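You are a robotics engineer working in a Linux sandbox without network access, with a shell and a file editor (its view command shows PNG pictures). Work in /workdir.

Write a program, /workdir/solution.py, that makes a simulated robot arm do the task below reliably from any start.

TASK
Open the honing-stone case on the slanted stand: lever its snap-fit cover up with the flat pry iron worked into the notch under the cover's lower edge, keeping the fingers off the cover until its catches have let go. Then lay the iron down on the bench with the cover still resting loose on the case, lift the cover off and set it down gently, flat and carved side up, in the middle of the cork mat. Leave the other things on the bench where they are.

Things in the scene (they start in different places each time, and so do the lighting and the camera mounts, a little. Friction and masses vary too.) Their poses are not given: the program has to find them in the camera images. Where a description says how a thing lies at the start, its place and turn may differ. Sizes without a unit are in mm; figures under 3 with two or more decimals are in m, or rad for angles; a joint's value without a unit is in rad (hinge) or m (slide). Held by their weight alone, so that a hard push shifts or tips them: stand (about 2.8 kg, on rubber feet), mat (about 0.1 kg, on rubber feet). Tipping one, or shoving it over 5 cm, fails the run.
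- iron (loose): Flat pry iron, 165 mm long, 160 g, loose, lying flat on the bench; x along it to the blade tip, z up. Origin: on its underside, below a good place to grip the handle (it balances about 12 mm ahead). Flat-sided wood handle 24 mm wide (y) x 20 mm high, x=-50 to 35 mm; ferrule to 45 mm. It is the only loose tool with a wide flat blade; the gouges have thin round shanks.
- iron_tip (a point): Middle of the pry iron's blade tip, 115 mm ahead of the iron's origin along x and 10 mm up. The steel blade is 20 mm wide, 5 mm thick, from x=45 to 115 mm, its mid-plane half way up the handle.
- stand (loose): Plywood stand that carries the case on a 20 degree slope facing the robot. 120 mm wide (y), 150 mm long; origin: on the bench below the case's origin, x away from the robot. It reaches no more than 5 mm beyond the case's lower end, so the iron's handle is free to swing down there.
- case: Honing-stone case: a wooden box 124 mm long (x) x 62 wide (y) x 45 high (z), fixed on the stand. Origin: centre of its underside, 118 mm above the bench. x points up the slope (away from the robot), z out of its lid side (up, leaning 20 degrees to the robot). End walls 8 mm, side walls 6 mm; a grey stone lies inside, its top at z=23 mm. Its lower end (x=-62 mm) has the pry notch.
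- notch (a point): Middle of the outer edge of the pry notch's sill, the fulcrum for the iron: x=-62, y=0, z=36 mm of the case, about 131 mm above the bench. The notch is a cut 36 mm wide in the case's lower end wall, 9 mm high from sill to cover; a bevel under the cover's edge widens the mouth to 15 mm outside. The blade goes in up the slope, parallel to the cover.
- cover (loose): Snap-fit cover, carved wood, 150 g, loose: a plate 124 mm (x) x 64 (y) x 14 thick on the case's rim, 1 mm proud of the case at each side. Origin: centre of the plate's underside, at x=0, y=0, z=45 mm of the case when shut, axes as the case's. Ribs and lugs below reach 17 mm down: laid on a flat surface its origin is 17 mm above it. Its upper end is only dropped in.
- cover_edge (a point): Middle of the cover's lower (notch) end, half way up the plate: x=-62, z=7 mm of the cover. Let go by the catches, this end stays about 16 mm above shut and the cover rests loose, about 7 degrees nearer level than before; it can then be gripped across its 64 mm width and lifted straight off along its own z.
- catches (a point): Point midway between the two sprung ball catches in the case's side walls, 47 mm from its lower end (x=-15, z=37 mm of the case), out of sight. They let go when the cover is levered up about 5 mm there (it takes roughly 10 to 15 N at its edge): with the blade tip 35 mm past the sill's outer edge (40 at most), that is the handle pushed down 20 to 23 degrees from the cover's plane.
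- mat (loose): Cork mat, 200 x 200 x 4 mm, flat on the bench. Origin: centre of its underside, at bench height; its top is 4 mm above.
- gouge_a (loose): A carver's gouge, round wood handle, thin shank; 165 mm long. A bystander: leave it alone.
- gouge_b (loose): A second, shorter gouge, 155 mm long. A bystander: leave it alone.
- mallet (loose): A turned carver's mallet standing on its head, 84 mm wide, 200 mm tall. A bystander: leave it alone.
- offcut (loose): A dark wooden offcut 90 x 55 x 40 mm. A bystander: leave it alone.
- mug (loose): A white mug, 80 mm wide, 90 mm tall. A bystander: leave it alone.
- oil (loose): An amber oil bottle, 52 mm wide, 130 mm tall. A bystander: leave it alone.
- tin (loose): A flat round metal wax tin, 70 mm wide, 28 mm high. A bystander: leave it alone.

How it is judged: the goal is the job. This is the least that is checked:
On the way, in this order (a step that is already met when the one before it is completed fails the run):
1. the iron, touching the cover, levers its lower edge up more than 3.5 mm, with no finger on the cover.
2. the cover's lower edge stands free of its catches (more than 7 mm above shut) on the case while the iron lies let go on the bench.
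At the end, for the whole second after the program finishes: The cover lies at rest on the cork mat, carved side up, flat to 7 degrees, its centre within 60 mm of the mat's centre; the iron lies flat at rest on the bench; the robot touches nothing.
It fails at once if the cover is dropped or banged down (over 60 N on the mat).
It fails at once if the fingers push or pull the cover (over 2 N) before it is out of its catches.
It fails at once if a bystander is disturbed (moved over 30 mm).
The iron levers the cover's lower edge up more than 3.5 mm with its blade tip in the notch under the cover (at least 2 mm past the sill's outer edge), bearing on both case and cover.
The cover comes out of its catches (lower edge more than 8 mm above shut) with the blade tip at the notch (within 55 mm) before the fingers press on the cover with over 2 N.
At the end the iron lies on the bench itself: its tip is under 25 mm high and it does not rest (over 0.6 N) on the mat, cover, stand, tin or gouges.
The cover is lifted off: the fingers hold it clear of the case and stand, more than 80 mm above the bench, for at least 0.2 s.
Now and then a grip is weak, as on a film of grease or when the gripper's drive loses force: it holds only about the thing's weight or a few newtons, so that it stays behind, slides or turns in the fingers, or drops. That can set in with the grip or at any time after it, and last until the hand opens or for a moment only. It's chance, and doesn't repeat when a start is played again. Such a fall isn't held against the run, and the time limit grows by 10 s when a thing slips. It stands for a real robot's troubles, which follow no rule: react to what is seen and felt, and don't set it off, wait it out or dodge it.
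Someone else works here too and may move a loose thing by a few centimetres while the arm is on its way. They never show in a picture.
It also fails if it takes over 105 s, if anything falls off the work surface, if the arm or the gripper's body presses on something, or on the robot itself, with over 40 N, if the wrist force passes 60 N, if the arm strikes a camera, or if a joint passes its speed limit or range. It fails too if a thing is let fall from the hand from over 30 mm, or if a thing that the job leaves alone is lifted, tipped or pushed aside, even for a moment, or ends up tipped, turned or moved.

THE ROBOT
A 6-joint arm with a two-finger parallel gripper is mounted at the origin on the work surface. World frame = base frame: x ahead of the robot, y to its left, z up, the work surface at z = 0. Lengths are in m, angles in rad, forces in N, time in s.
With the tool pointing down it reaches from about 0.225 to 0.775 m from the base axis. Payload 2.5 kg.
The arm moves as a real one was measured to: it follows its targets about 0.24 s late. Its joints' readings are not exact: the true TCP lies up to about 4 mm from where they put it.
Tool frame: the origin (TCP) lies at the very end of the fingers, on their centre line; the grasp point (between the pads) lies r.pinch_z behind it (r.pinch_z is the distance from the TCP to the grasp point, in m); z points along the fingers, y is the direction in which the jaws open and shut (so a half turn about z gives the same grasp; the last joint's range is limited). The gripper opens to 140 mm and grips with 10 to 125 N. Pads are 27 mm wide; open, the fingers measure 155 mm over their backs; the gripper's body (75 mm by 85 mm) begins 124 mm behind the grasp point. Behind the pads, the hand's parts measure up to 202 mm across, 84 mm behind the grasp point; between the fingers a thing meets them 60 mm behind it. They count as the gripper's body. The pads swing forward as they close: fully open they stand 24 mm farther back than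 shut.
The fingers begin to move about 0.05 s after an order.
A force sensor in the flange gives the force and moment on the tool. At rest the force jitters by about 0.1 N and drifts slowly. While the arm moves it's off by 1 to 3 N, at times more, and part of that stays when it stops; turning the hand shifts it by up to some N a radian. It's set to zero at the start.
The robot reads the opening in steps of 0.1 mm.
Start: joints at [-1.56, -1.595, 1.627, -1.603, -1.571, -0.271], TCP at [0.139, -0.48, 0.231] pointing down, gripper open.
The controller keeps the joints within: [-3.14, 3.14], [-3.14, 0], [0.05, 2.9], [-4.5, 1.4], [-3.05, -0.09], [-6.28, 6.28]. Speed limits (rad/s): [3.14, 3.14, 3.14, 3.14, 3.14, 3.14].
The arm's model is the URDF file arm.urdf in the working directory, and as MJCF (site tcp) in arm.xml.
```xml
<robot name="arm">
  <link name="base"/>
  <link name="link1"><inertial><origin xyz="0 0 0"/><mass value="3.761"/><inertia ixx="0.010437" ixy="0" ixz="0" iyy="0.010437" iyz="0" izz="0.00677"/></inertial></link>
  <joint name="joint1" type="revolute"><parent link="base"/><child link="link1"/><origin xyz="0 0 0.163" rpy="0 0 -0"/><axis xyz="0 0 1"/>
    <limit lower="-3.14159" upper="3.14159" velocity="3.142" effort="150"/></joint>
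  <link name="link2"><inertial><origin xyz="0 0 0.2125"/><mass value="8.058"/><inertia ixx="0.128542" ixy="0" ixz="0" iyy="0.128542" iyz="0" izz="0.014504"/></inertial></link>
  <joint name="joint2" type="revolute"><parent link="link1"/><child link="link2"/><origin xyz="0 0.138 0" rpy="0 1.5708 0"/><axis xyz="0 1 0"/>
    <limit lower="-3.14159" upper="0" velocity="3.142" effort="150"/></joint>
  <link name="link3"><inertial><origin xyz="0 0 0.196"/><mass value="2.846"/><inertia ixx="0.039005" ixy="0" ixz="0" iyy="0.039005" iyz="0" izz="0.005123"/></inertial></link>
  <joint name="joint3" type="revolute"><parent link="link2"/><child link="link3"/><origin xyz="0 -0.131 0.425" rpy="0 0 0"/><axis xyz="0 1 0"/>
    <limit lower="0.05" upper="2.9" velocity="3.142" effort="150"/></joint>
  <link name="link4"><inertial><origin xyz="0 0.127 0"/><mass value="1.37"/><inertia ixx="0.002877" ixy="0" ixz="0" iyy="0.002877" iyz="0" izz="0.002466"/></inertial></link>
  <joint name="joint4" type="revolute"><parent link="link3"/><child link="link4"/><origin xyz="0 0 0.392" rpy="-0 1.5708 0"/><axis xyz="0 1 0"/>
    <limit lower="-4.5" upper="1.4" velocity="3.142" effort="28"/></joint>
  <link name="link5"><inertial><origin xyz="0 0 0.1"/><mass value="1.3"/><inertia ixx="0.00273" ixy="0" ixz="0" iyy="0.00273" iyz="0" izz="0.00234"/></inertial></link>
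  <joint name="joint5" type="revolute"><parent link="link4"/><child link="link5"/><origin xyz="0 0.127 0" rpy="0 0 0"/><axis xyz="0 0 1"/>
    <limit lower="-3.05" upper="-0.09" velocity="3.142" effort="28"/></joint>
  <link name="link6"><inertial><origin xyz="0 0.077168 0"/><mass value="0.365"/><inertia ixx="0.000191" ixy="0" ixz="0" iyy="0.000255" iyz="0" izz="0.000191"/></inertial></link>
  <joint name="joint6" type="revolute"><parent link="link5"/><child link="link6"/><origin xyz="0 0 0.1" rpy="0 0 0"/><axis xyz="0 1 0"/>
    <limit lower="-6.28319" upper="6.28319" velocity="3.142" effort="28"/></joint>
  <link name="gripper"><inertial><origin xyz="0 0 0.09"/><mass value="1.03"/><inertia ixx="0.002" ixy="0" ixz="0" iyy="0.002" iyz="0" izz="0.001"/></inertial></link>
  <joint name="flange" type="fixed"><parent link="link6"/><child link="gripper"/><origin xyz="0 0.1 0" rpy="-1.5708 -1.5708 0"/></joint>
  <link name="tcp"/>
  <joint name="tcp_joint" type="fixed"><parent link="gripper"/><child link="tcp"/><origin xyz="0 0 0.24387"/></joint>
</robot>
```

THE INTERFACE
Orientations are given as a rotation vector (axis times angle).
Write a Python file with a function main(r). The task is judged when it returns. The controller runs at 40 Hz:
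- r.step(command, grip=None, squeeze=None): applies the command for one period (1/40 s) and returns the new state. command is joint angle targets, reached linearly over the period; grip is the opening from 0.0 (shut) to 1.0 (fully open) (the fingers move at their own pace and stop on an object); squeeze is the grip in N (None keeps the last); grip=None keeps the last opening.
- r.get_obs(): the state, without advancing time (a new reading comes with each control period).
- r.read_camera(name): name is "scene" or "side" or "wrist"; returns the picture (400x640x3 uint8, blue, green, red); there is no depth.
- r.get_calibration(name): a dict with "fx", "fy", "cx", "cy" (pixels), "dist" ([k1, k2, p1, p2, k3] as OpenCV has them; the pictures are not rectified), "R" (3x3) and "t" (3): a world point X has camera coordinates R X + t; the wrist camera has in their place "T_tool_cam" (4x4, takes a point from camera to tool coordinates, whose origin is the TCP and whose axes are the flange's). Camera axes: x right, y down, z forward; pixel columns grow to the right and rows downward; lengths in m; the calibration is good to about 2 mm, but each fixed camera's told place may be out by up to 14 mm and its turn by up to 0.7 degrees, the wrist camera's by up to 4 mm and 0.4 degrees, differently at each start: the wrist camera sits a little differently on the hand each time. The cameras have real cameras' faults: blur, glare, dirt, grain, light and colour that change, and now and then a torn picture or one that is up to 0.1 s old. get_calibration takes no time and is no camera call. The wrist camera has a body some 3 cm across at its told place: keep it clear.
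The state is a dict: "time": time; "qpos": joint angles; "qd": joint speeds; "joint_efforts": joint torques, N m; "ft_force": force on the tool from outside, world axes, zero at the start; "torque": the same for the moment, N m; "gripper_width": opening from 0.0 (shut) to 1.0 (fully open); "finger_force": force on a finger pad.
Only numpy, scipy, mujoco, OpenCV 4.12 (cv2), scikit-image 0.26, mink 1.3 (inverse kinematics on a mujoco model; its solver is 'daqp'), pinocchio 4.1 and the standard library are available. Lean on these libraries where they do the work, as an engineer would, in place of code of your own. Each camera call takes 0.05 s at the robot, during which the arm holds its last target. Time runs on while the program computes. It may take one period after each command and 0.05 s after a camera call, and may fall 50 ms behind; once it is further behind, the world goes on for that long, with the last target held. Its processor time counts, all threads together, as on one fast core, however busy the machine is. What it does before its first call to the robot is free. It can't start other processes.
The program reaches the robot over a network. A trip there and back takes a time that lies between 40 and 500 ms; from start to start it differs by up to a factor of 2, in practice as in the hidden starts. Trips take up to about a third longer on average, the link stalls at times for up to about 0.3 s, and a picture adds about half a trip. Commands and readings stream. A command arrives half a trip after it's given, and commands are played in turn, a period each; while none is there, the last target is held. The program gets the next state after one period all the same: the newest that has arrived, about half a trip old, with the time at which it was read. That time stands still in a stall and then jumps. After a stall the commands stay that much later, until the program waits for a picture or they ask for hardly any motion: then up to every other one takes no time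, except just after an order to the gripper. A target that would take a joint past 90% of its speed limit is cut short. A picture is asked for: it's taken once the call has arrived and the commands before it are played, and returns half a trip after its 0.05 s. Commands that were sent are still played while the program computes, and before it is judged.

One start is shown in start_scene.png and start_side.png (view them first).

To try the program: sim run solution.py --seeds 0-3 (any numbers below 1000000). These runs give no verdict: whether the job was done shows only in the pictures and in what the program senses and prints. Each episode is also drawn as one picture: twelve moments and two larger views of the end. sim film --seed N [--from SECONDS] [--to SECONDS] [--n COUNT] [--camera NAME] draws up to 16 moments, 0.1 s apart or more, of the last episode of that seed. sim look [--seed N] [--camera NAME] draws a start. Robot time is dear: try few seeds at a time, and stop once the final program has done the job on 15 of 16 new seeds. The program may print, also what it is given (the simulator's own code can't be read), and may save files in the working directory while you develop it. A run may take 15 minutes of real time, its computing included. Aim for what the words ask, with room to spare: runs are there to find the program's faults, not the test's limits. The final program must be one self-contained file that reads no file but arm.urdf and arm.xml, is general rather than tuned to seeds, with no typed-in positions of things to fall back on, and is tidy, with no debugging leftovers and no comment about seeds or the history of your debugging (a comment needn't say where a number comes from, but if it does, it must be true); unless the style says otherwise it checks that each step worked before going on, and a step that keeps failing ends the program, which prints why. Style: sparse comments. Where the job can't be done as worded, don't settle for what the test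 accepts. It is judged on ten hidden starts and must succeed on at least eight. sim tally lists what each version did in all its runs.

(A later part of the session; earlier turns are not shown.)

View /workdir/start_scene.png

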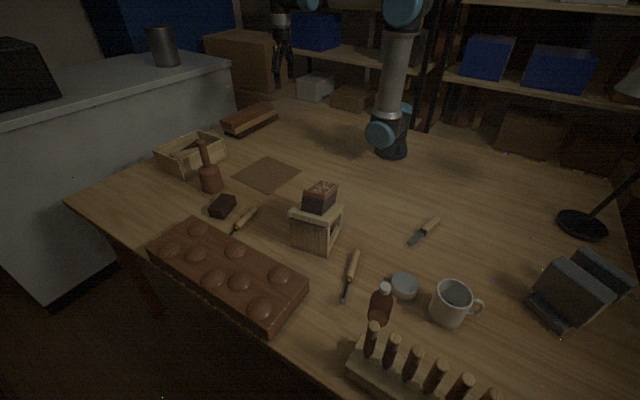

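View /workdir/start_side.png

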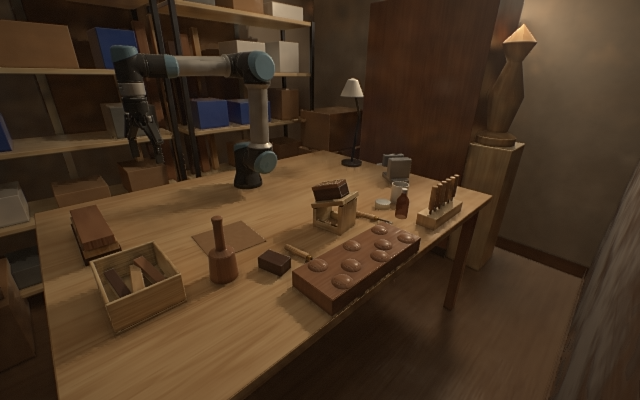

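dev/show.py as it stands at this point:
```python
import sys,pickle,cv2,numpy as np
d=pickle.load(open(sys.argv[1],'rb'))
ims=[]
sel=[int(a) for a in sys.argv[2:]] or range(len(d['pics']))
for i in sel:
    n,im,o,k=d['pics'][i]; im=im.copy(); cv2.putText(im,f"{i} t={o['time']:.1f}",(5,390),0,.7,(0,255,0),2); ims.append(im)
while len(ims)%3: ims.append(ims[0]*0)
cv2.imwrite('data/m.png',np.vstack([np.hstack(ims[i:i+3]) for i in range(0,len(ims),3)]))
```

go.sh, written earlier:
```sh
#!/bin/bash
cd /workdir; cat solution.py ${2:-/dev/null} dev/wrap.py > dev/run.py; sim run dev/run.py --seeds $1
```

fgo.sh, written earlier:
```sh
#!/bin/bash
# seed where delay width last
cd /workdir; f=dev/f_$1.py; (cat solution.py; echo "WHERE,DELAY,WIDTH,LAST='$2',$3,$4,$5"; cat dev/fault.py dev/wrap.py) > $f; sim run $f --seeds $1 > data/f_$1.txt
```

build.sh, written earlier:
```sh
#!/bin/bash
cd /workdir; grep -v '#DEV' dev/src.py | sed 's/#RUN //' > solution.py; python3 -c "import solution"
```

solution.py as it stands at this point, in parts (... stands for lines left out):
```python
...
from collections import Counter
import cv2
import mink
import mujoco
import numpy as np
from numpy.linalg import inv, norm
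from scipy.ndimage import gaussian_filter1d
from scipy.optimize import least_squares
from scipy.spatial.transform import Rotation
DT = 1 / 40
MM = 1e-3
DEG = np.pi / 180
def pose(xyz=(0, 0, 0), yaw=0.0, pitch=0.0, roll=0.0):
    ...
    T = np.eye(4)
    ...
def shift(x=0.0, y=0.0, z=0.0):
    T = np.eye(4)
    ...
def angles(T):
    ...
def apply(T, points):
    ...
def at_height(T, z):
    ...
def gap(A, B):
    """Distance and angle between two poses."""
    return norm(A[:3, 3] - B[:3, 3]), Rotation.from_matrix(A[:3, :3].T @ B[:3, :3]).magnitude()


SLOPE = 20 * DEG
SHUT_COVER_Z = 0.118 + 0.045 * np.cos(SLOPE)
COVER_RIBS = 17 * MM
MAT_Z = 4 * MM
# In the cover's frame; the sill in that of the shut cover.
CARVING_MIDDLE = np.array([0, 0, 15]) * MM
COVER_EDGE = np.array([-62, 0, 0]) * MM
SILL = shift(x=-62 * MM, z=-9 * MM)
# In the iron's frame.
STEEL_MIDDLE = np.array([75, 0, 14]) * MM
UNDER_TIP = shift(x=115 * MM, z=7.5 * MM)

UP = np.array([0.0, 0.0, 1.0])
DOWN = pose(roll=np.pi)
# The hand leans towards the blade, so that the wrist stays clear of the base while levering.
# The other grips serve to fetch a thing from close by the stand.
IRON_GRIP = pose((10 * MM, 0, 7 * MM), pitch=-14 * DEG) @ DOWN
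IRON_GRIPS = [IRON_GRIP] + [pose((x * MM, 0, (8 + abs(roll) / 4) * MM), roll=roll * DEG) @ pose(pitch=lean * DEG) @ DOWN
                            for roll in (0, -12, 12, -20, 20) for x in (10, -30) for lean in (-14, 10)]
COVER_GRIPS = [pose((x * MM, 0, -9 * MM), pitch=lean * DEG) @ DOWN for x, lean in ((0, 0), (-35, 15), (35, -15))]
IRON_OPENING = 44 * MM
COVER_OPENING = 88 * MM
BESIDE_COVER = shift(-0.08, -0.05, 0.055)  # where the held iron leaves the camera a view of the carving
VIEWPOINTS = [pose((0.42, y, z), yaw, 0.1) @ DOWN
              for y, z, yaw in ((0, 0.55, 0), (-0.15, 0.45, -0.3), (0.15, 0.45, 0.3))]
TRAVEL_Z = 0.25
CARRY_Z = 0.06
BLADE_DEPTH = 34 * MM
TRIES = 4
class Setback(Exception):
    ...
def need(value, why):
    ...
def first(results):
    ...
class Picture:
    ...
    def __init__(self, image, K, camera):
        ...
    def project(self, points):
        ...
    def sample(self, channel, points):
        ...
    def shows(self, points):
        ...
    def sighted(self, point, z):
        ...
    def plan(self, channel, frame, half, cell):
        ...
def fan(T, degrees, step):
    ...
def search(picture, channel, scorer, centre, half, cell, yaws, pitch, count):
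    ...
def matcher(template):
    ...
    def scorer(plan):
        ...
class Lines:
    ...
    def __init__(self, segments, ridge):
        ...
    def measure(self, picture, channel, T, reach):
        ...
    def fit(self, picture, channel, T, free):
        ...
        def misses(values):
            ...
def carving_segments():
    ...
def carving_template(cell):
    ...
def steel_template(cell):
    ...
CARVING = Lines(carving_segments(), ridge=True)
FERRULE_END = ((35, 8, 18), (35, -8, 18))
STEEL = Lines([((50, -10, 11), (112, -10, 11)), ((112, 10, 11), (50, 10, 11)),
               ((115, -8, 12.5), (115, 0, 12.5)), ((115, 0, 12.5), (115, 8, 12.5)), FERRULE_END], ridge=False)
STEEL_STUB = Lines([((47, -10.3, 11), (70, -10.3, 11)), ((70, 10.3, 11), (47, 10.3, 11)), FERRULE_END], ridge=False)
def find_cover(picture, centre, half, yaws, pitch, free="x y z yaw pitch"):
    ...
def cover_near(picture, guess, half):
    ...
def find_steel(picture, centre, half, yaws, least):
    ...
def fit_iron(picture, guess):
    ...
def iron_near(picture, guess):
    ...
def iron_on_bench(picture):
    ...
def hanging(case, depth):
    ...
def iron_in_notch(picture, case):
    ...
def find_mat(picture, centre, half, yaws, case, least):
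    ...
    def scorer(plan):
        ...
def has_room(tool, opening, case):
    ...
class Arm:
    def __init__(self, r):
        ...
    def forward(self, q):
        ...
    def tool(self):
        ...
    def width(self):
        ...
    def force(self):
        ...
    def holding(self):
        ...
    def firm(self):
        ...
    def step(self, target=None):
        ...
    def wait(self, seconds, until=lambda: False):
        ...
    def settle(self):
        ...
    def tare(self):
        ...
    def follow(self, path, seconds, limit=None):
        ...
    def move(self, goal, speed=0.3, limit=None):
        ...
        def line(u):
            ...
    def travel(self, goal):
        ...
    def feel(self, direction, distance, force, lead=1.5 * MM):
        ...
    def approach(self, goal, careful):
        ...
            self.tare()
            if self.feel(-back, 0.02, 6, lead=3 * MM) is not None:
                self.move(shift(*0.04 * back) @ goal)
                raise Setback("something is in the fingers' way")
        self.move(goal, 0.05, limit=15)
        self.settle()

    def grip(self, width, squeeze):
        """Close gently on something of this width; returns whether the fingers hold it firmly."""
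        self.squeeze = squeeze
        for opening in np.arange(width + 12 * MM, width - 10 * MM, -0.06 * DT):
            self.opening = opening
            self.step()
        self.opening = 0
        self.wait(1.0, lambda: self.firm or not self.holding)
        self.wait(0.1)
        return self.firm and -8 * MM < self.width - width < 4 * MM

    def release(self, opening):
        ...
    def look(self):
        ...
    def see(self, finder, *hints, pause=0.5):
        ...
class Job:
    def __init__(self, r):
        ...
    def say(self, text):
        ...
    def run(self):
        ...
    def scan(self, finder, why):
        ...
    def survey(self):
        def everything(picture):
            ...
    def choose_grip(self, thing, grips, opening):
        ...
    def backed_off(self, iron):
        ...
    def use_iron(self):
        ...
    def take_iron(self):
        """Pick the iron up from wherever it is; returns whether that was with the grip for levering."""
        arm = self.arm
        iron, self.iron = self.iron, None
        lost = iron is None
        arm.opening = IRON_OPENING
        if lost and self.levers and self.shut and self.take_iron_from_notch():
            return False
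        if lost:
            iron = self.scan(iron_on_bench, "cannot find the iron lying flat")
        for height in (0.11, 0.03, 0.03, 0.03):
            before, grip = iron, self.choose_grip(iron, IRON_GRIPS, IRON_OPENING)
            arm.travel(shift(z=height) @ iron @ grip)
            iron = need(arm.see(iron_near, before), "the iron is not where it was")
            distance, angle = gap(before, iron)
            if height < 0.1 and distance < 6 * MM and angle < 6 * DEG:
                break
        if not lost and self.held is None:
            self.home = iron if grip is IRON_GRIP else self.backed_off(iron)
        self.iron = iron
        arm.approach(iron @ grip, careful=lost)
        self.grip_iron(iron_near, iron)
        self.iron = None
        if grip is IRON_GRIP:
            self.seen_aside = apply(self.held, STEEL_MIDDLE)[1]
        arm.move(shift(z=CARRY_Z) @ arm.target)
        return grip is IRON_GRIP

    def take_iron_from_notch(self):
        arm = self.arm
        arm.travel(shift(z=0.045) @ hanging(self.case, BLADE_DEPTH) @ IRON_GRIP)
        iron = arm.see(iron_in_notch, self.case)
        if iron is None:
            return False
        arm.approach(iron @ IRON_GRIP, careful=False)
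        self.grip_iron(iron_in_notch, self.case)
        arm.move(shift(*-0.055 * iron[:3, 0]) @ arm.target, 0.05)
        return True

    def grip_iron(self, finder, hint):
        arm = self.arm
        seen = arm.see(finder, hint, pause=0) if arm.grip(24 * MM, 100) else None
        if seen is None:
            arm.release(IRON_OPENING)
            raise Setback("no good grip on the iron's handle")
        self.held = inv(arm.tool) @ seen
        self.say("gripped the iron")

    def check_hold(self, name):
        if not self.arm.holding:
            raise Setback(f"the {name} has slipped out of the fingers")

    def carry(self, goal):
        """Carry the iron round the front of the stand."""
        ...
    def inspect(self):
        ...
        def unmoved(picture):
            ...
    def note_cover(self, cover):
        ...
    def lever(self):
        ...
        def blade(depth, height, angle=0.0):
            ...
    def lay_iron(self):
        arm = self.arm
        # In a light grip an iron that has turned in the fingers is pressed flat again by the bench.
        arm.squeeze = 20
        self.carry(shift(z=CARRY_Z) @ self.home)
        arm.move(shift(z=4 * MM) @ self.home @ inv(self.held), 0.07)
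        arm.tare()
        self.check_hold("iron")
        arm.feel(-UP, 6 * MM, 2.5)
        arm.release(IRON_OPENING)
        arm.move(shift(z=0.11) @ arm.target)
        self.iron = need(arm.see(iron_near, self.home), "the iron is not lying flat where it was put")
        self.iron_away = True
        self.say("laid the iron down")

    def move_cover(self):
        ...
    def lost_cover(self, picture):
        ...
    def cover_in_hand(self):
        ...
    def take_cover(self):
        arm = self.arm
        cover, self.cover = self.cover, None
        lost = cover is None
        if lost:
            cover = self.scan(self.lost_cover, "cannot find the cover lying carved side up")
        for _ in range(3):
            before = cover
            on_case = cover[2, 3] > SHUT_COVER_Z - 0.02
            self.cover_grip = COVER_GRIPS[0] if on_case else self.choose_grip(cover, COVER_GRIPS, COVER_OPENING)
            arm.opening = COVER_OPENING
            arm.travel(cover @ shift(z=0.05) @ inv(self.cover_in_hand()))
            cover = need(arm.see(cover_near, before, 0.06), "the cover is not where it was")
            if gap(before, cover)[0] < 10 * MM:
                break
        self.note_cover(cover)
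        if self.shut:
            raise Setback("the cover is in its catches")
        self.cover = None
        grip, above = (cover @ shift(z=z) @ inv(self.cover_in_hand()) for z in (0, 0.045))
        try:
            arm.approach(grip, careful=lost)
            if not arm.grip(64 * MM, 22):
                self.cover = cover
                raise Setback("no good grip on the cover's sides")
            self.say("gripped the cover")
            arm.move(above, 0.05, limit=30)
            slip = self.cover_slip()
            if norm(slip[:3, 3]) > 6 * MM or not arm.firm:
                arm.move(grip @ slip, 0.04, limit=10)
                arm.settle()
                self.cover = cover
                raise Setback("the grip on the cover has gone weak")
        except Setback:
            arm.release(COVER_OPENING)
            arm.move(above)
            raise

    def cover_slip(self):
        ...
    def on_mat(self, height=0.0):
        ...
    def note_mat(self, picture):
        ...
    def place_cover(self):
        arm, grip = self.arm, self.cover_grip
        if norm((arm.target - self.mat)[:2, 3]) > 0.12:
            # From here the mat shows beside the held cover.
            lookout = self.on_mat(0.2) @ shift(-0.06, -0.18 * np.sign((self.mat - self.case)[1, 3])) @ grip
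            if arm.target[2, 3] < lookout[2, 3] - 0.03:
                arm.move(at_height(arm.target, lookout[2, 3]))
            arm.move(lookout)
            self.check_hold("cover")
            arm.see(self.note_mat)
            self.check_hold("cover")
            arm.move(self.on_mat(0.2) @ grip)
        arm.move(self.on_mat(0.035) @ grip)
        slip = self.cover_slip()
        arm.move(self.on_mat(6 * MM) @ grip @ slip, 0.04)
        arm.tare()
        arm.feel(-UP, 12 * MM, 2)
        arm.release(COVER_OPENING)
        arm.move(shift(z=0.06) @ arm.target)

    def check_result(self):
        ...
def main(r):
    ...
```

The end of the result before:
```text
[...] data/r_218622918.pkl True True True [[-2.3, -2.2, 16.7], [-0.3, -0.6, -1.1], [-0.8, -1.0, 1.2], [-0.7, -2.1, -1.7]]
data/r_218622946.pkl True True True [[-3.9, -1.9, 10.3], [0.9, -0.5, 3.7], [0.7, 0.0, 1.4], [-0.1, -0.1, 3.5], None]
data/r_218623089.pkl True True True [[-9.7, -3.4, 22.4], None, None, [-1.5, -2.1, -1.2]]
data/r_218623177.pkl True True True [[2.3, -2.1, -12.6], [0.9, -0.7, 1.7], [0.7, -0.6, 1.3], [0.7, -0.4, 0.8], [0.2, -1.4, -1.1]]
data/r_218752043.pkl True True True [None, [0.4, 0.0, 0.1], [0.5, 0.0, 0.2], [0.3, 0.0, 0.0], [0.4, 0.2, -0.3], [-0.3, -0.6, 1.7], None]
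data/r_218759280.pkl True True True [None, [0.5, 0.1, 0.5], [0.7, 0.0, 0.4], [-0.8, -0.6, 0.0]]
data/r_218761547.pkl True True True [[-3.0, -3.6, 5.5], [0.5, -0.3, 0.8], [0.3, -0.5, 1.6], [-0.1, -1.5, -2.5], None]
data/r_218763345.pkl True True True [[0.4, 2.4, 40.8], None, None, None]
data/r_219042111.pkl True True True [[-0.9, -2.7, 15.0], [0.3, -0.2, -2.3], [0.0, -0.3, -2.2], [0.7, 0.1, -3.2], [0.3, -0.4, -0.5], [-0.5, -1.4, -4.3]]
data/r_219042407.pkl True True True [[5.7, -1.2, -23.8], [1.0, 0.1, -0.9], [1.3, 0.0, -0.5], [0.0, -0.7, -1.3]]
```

```bash
cd /workdir && dev/fgo.sh 21 inspect 0.1 0.03 0.5 & cd /workdir; dev/fgo.sh 23 lever 7.3 0.032 6 & dev/fgo.sh 24 cover_slip 0.1 0.07 0.5 & dev/fgo.sh 25 lay_iron 0.3 0.03 0.5 & wait; grep -hv '^       ' data/f_21.txt data/f_2[3-5].txt
```

```text
seed 21: ran (20.07 s, 0.45 s of it while the program computed)
  peaks (forces smoothed over 0.04 s; joint_speed as a share of its limit): {'wrist_N': 8.27, 'joint_speed': 0.53}
  printed:
    log data/r_219617757.pkl
      2.9 s: found the case, the iron and the mat
      9.9 s: gripped the iron
    FAULT at 13.1167
     14.8 s: the iron has slipped out of the fingers
     16.9 s: it lies where the hand cannot get at it
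     17.8 s: it lies where the hand cannot get at it
     18.6 s: it lies where the hand cannot get at it
     18.6 s: giving up, use_iron keeps failing: it lies where the hand cannot get at it
seed 21 drawn, picture: /workdir/pics/film_24_21.png
1 run
seed 23: ran (99.18 s, 0.28 s of it while the program computed)
  peaks (forces smoothed over 0.04 s; joint_speed as a share of its limit): {'wrist_N': 15.58, 'joint_speed': 0.45}; upsets: ['iron was moved 27 mm at 4.6 s']
  printed:
    log data/r_219618485.pkl
      2.9 s: found the case, the iron and the mat
      9.9 s: gripped the iron
    FAULT at 20.65
     27.5 s: the iron has slipped out of the fingers
     40.8 s: gripped the iron
     47.7 s: laid the iron down
     47.7 s: the iron has to be gripped anew
     53.0 s: gripped the iron
     73.5 s: the cover is loose
     80.3 s: laid the iron down
     85.9 s: gripped the cover
     97.7 s: done: the cover lies 9 mm from the middle of the mat
seed 23 drawn, picture: /workdir/pics/film_26_23.png
1 run
seed 24: stopped at 46.53 s: the force at the wrist passed 60 N (46.53 s, 0.35 s of it while the program computed)
  peaks (forces smoothed over 0.04 s; joint_speed as a share of its limit): {'wrist_N': 60.8, 'joint_speed': 0.38}; upsets: ['iron was moved 35 mm at 4.9 s']
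  printed:
    log data/r_219618540.pkl
      2.9 s: found the case, the iron and the mat
     10.0 s: gripped the iron
     30.6 s: the cover is loose
     37.8 s: laid the iron down
     43.5 s: gripped the cover
    FAULT at 44.4667
seed 24 drawn, picture: /workdir/pics/film_25_24.png
1 run
seed 25: ran (67.22 s, 0.28 s of it while the program computed)
  peaks (forces smoothed over 0.04 s; joint_speed as a share of its limit): {'wrist_N': 13.35, 'joint_speed': 0.49}
  printed:
    log data/r_219618205.pkl
      2.9 s: found the case, the iron and the mat
      9.6 s: gripped the iron
     26.6 s: the cover is loose
    FAULT at 26.8333
     28.3 s: the iron has slipped out of the fingers
     40.9 s: gripped the iron
     48.0 s: laid the iron down
     53.4 s: gripped the cover
     65.8 s: done: the cover lies 9 mm from the middle of the mat
seed 25 drawn, picture: /workdir/pics/film_23_25.png
1 run
```

```bash
cd /workdir && tail -22 data/f_21.txt; grep -A30 'slipped' data/f_23.txt; tail -12 data/f_24.txt; python3 dev/show.py data/r_219617757.pkl 5 6 7; cp data/m.png data/m1.png; python3 dev/show.py data/r_219618485.pkl 6 7 8 9 10 11
```

View /workdir/pics/film_25_24.png

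View /workdir/data/m1.png

View /workdir/data/m.png

```text
      9.9 s: gripped the iron
    FAULT at 13.1167
       cover True 0.48 1.0 [ 0.6321 -0.0342  0.175 ] [-10.1  19.4   0. ]
       rise 0.0012 True
       fit [0.2  0.9  0.67 0.   0.67] [ 0.5359 -0.0689  0.1846] [-10.8  20.    0. ]
       fit [0.1 0.9 0.  0.  0. ] [ 0.5363 -0.0673  0.1846] [-10.8  20.   -0. ]
     14.8 s: the iron has slipped out of the fingers
       steel [0.9, 0.66, 0.61, 0.61]
       way [ 1.   -0.07]
       fit [1. 1. 1. 1. 1.] [ 0.5725 -0.0453  0.    ] [-85.2  -0.    0. ]
     16.9 s: it lies where the hand cannot get at it
       steel [0.9, 0.66, 0.62, 0.61]
       way [ 1.04 -0.07]
       fit [1. 1. 1. 1. 1.] [ 0.5732 -0.0452  0.    ] [-85.7  -0.    0. ]
     17.8 s: it lies where the hand cannot get at it
       steel [0.9, 0.66, 0.62, 0.61]
       way [ 1.01 -0.06]
       fit [1. 1. 1. 1. 1.] [ 0.5729 -0.0453  0.    ] [-85.4  -0.    0. ]
     18.6 s: it lies where the hand cannot get at it
     18.6 s: giving up, use_iron keeps failing: it lies where the hand cannot get at it
seed 21 drawn, picture: /workdir/pics/film_24_21.png
1 run
     27.5 s: the iron has slipped out of the fingers
       steel [0.9, 0.66, 0.64, 0.63]
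       way [ 0.77 -0.06]
       fit [1.   1.   1.   1.   0.33] [0.507  0.0193 0.    ] [-8. -0.  0.]
       steel [0.89, 0.63, 0.56, 0.51]
       fit [1. 1. 1. 1. 1.] [0.5081 0.0219 0.    ] [-7.8 -0.   0. ]
       steel [0.91, 0.58, 0.5, 0.33]
       fit [1. 1. 1. 1. 1.] [0.5083 0.0221 0.    ] [-7.8 -0.   0. ]
       steel [0.87, 0.59, 0.47, 0.34]
       fit [1. 1. 1. 1. 1.] [ 0.5088  0.0203 -0.    ] [-7.9 -0.   0. ]
     40.8 s: gripped the iron
       bench 0.0037680495775697376
       steel [0.93, 0.62, 0.54, 0.42]
       fit [1. 1. 1. 1. 1.] [ 0.4601  0.2867 -0.    ] [ 2.3 -0.   0. ]
     47.7 s: laid the iron down
     47.7 s: the iron has to be gripped anew
       steel [0.93, 0.62, 0.52, 0.45]
       fit [1. 1. 1. 1. 1.] [ 0.4606  0.2861 -0.    ] [ 2.7 -0.   0. ]
       steel [0.9, 0.5, 0.5, 0.44]
       fit [1. 1. 1. 1. 1.] [ 0.4609  0.2867 -0.    ] [ 2.4 -0.   0. ]
       steel [0.86, 0.51, 0.43, 0.38]
       fit [1. 1. 1. 1. 0.] [ 0.461   0.2848 -0.    ] [ 2.5 -0.   0. ]
     53.0 s: gripped the iron
       cover True 0.42 0.98 [ 0.6572 -0.0033  0.1787] [-9.9 20.1 -0. ]
       rise 0.0 True
       fit [1. 1. 1. 1. 1.] [ 0.5617 -0.0357  0.1844] [-10.5  20.    0. ]
       inhand [[0.1, 0.6, 0.0], [-0.0, -0.1, 0.0]] 98.00100152609957
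       sill -0.0011
       cover True 0.26 0.22 [0.6799 0.0574 0.1862] [-0.7  1.7 -0. ]
       cover False 0.44 0.98 [ 0.6578 -0.0035  0.1866] [-9.9 12.7 -0. ]
       rise 0.015 False
     30.6 s: the cover is loose
       bench 0.0039047317702946213
       steel [0.9, 0.67, 0.53, 0.49]
       fit [1. 1. 1. 1. 1.] [ 0.4603 -0.3615  0.    ] [ 0.7 -0.   0. ]
     37.8 s: laid the iron down
       cover True 0.52 1.0 [0.6207 0.0188 0.1817] [ 0.1 12.1 -0. ]
       rise 0.0141 False
     43.5 s: gripped the cover
        0.063036 [-1.1  0.8  1.2]
    FAULT at 44.4667
seed 24 drawn, picture: /workdir/pics/film_25_24.png
1 run
```

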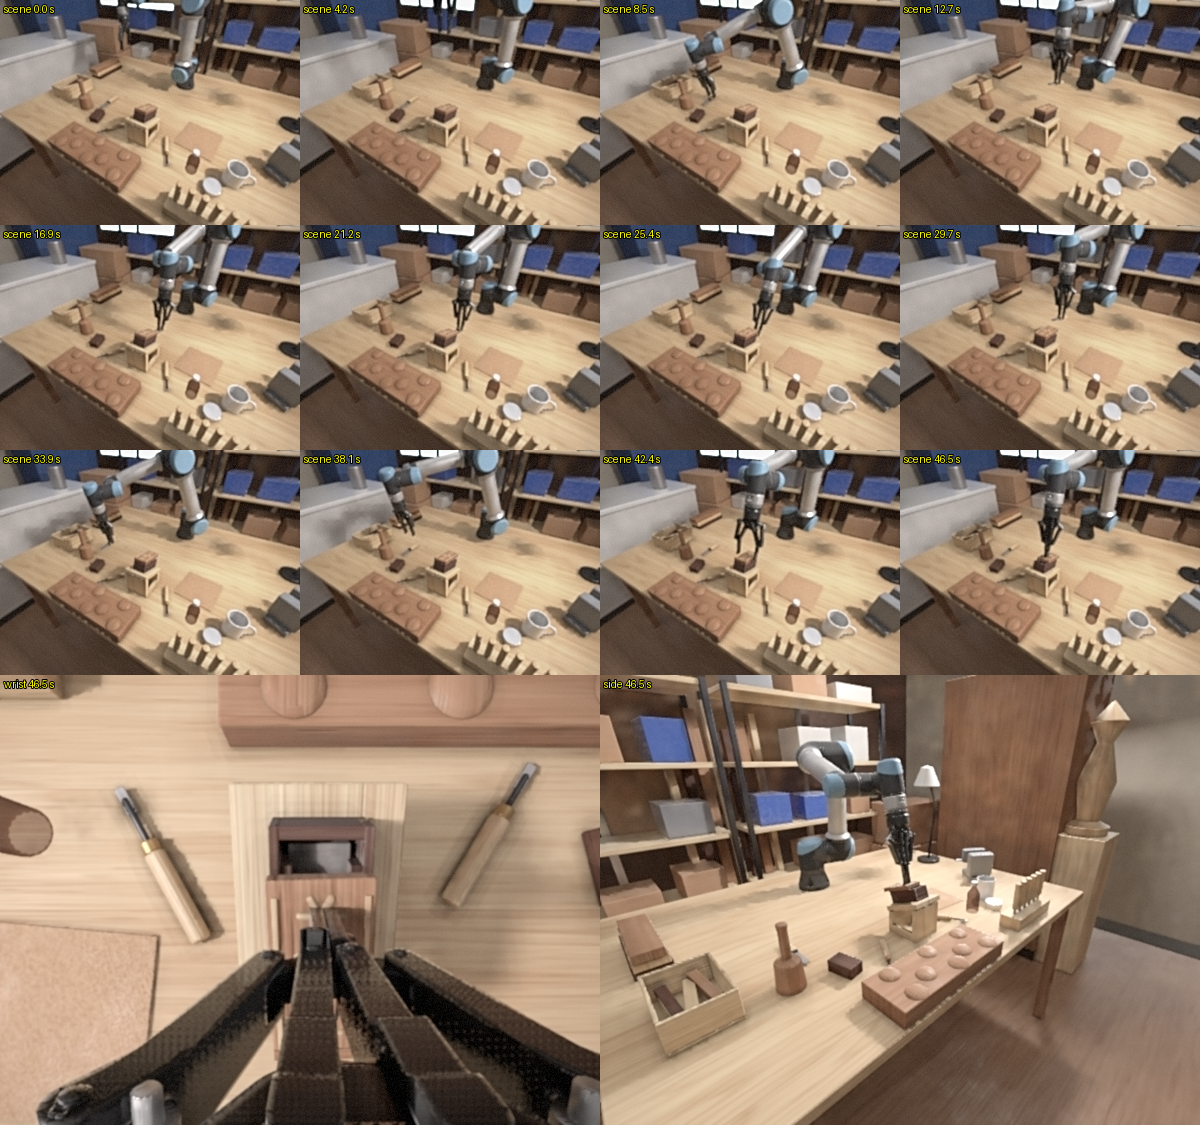

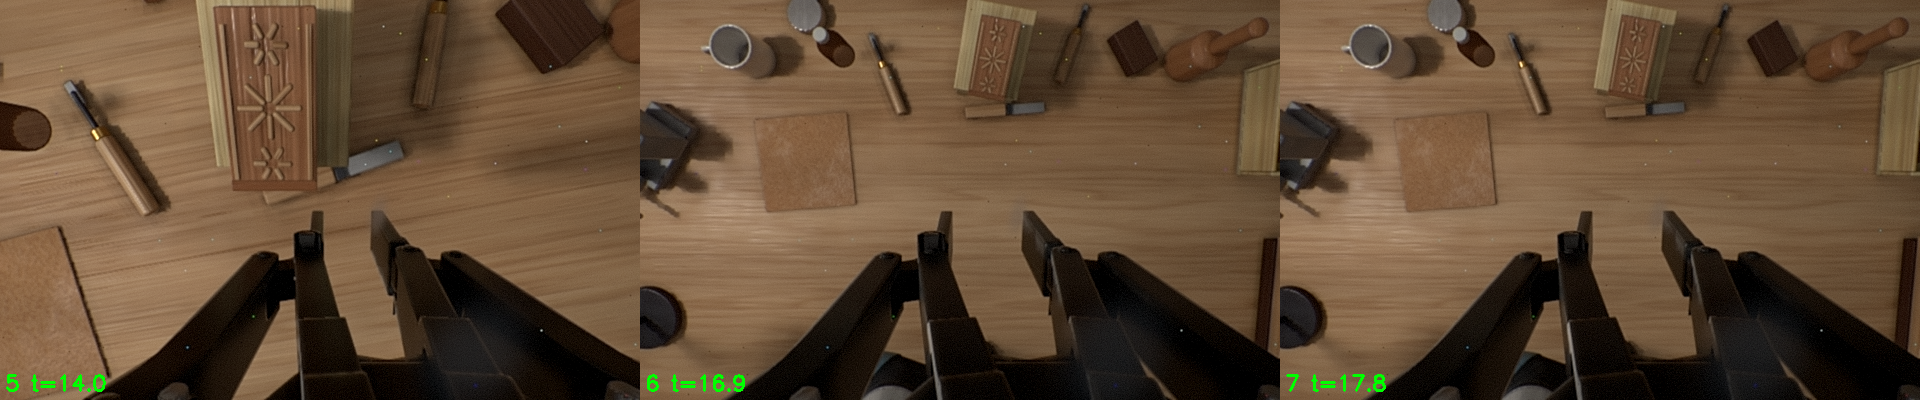

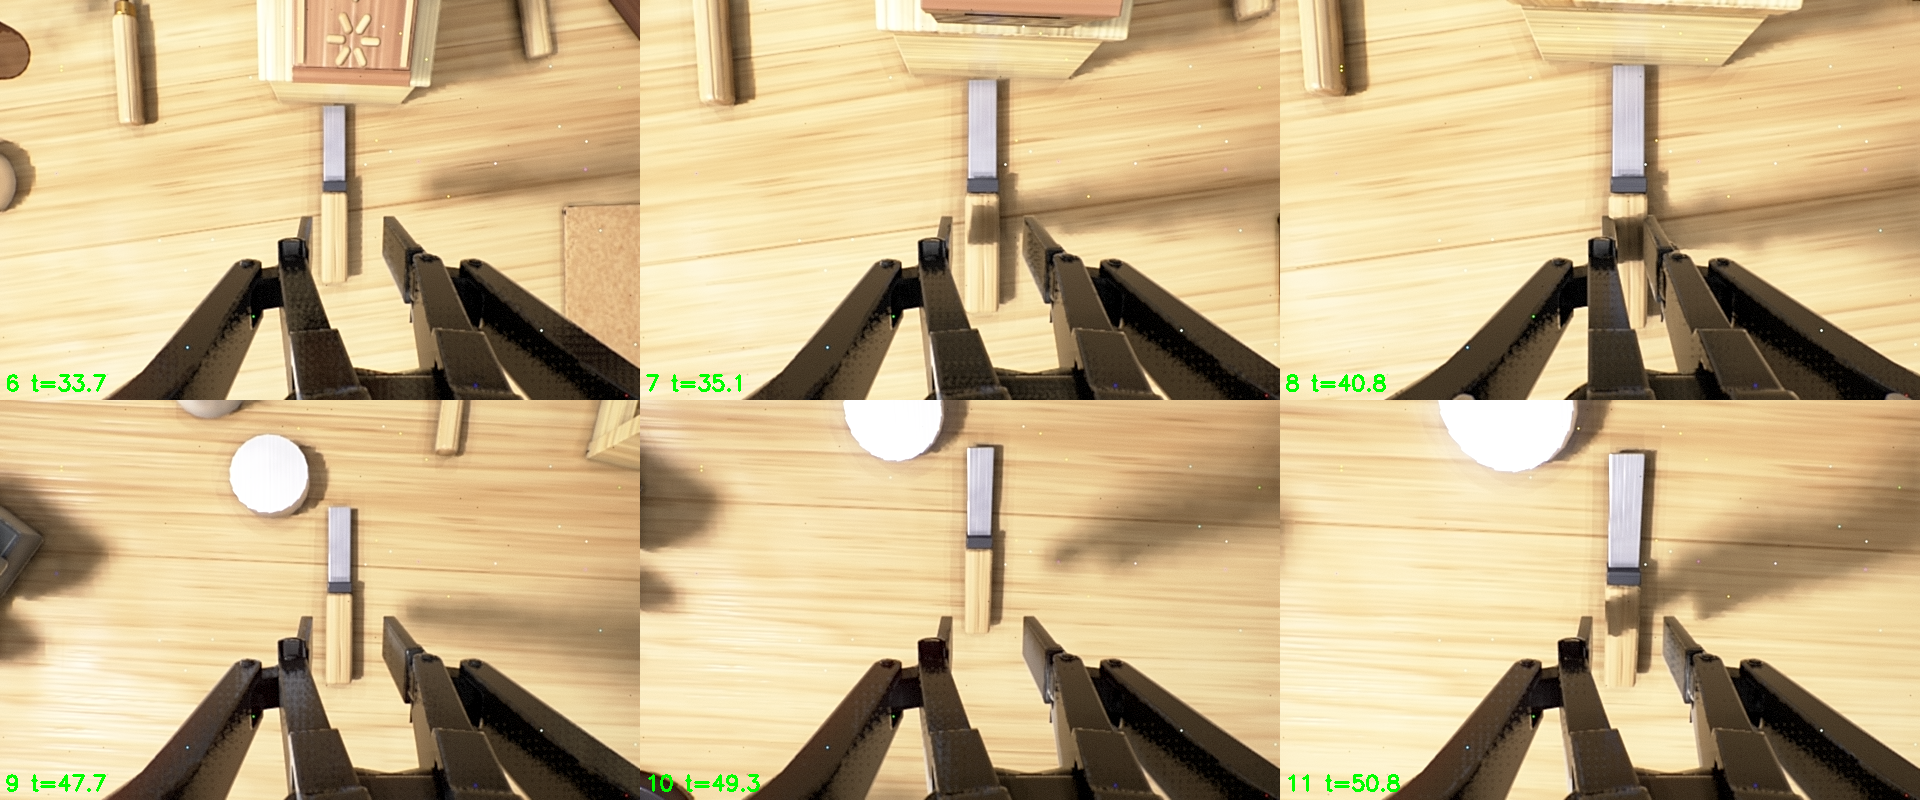

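```bash
cd /workdir && python3 - <<'E'
s=open('dev/src.py').read()
def rep(a,b):
    global s
    assert s.count(a)==1,(s.count(a),a)
    s=s.replace(a,b)
a=s.index("IRON_GRIPS = "); b=s.index("COVER_GRIPS = ")
s=s[:a]+'''IRON_GRIPS = [IRON_GRIP] + [
    pose((x * MM, 0, (6 + abs(roll) / 4 + abs(lean) / 8) * MM), yaw * DEG, 0, roll * DEG) @ pose(pitch=lean * DEG) @ DOWN
    for roll in (0, -12, 12, -20, 20)
    for x, yaw, lean in ((10, 0, -14), (10, 0, 10), (-35, 0, 25), (100, 180, 25))]
'''+s[b:]
rep('''    def grip(self, width, squeeze):''','''    def set_down(self, goal, careful):
        """Lower the held thing to about goal, until it is felt to rest.

        Should it drop out of a doubtful grip, the fingers shut and come down on it: then all the way is felt."""
        way = (goal - self.target)[:3, 3]
        down = way / norm(way)
        self.tare()
        if careful or not self.firm:
            if self.feel(down, norm(way) - 5 * MM, 3, lead=3 * MM) is not None:
                return
        self.move(shift(*-5 * MM * down) @ goal, 0.04)
        self.tare()
        d = self.feel(down, 11 * MM, 2) #DEV
        print('   felt', d) #DEV
        #RUN self.feel(down, 11 * MM, 2)

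    def grip(self, width, squeeze):''')
rep('''        self.grip_iron(iron_near, iron)
        self.iron = None
        if grip is IRON_GRIP:
            self.seen_aside = apply(self.held, STEEL_MIDDLE)[1]
''','''        self.grip_iron(iron, grip)
        self.iron = None
        if grip is IRON_GRIP:
            seen = arm.see(iron_near, iron, pause=0)
            if seen is None:
                arm.release(IRON_OPENING)
                raise Setback("cannot see the iron in the hand")
            self.held = inv(arm.tool) @ seen
            self.seen_aside = apply(self.held, STEEL_MIDDLE)[1]
''')
rep("self.grip_iron(iron_in_notch, self.case)","self.grip_iron(iron, IRON_GRIP)")
a=s.index("    def grip_iron("); b=s.index("    def check_hold(")
s=s[:a]+'''    def grip_iron(self, iron, grip):
        arm = self.arm
        by_blade = grip[0, 3] > 45 * MM
        if not (arm.grip(20 * MM, 60) if by_blade else arm.grip(24 * MM, 100)):
            arm.release(IRON_OPENING)
            raise Setback("no good grip on the iron")
        self.held = inv(arm.target) @ iron
        self.say("gripped the iron")

'''+s[b:]
a=s.index("        # In a light grip an iron"); b=s.index("        arm.release(IRON_OPENING)\n        arm.move(shift(z=0.11)")
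s=s[:a]+'''        doubtful = self.shut or not arm.firm
        if self.held[0, 3] < 0.05 and self.held[0, 3] > -0.02:
            pass
        # In a light grip an iron that has turned in the fingers is pressed flat again by the bench.
        arm.squeeze = 30
        self.carry(shift(z=CARRY_Z) @ self.home)
        arm.move(shift(z=0.018) @ self.home @ inv(self.held))
        self.check_hold("iron")
        arm.set_down(self.home @ inv(self.held), doubtful)
'''.replace('''        if self.held[0, 3] < 0.05 and self.held[0, 3] > -0.02:
            pass
''','')+s[b:]
rep('''                arm.move(grip @ slip, 0.04, limit=10)
                arm.settle()
                self.cover = cover
''','''                arm.set_down(grip @ slip, careful=True)
''')
rep('''        arm.move(self.on_mat(6 * MM) @ grip @ slip, 0.04)
        arm.tare()
        d = arm.feel(-UP, 12 * MM, 2) #DEV
        print('   matfeel', d) #DEV
        #RUN arm.feel(-UP, 12 * MM, 2)
''','''        arm.move(self.on_mat(0.026) @ grip @ slip)
        arm.set_down(self.on_mat(MM) @ grip @ slip, careful=norm(slip[:3, 3]) > 6 * MM)
''')
rep("arm.move(self.on_mat(0.035) @ grip)","arm.move(self.on_mat(0.03) @ grip)")
open('dev/src.py','w').write(s)
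f=open('dev/fault.py').read()
f=f[:f.index("_orig =")]+'''
if WHERE=='deep':
    _mv = Arm.follow
    def _trig(self, path, seconds, limit=None):
        if seconds == 2.5 and not _F['used']: _F['used'] = True; _F['n'] = int(DELAY / DT)
        return _mv(self, path, seconds, limit)
    Arm.follow = _trig
else:
    _orig = getattr(Job, WHERE)
    def _trig(self, *a):
        if not _F['used']: _F['used'] = True; _F['n'] = int(DELAY / DT)
        return _orig(self, *a)
    setattr(Job, WHERE, _trig)
'''
open('dev/fault.py','w').write(f)
E
dev/build.sh; python3 - <<'E'
import sys; sys.path.insert(0,'dev')
from src import *
case=pose((0.6321,-0.0342,.1744),-10.1*DEG,SLOPE)@shift(*-CARVING_MIDDLE)
for it in (pose((.5725,-.0453,0),-85.2*DEG),pose((.5388,-.0476,0),-75*DEG)):
    print([i for i,g in enumerate(IRON_GRIPS) if has_room(it@g,IRON_OPENING,case)])
print(has_room(hanging(case,.034)@IRON_GRIP,IRON_OPENING,case))
E
dev/fgo.sh 21 inspect 0.1 0.03 0.5 & cd /workdir; dev/fgo.sh 23 deep 0.4 0.032 5 & dev/fgo.sh 24 cover_slip 0.1 0.07 0.5 &  wait; grep -hv '^       ' data/f_21.txt data/f_2[34].txt
```

```text
[4, 8, 12, 16, 20]
[4, 8, 12, 16, 19, 20]
True
seed 21: stopped at 115.01 s: out of time (115.01 s, 0.68 s of it while the program computed)
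  peaks (forces smoothed over 0.04 s; joint_speed as a share of its limit): {'wrist_N': 12.99, 'joint_speed': 0.59}
  printed:
    log data/r_219947388.pkl
      2.9 s: found the case, the iron and the mat
      9.5 s: gripped the iron
    FAULT at 13.0167
     14.7 s: the iron has slipped out of the fingers
     26.5 s: gripped the iron
     36.4 s: laid the iron down
     36.4 s: the iron has to be gripped anew
     46.0 s: gripped the iron
     66.7 s: the cover is loose
     74.8 s: laid the iron down
     80.3 s: gripped the cover
     92.1 s: the cover does not lie flat in the middle of the mat
     95.9 s: gripped the cover
    104.6 s: the grip on the cover has gone weak
    111.0 s: the cover is not where it was
seed 21 drawn, picture: /workdir/pics/film_28_21.png
1 run
seed 23: stopped at 105.01 s: out of time (105.01 s, 0.34 s of it while the program computed)
  peaks (forces smoothed over 0.04 s; joint_speed as a share of its limit): {'wrist_N': 19.4, 'joint_speed': 0.45}; upsets: ['iron was moved 27 mm at 4.6 s']
  printed:
    log data/r_219946922.pkl
      2.9 s: found the case, the iron and the mat
      9.6 s: gripped the iron
    FAULT at 23.6833
     30.4 s: the iron has slipped out of the fingers
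     33.8 s: the hand met an unexpected force
     48.3 s: gripped the iron
     57.2 s: laid the iron down
     57.2 s: the iron has to be gripped anew
     62.3 s: gripped the iron
     83.2 s: the cover is loose
     91.0 s: laid the iron down
     96.7 s: gripped the cover
seed 23 drawn, picture: /workdir/pics/film_29_23.png
1 run
seed 24: stopped at 125.01 s: out of time (125.01 s, 0.19 s of it while the program computed)
  peaks (forces smoothed over 0.04 s; joint_speed as a share of its limit): {'wrist_N': 19.12, 'joint_speed': 0.48}; upsets: ['iron was moved 35 mm at 4.8 s']
  printed:
    log data/r_219946976.pkl
      2.9 s: found the case, the iron and the mat
      9.6 s: gripped the iron
     25.4 s: laid the iron down
     25.4 s: the blade does not go into the notch
     29.7 s: gripped the iron
     51.2 s: the cover is loose
     59.4 s: laid the iron down
     65.0 s: gripped the cover
    FAULT at 65.9583
     71.6 s: the grip on the cover has gone weak
     76.8 s: the cover is in its catches
     83.8 s: gripped the iron
    101.7 s: laid the iron down
    101.7 s: the blade does not go into the notch
    106.0 s: gripped the iron
    123.8 s: laid the iron down
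    123.8 s: the blade does not go into the notch
seed 24 drawn, picture: /workdir/pics/film_27_24.png
1 run
```

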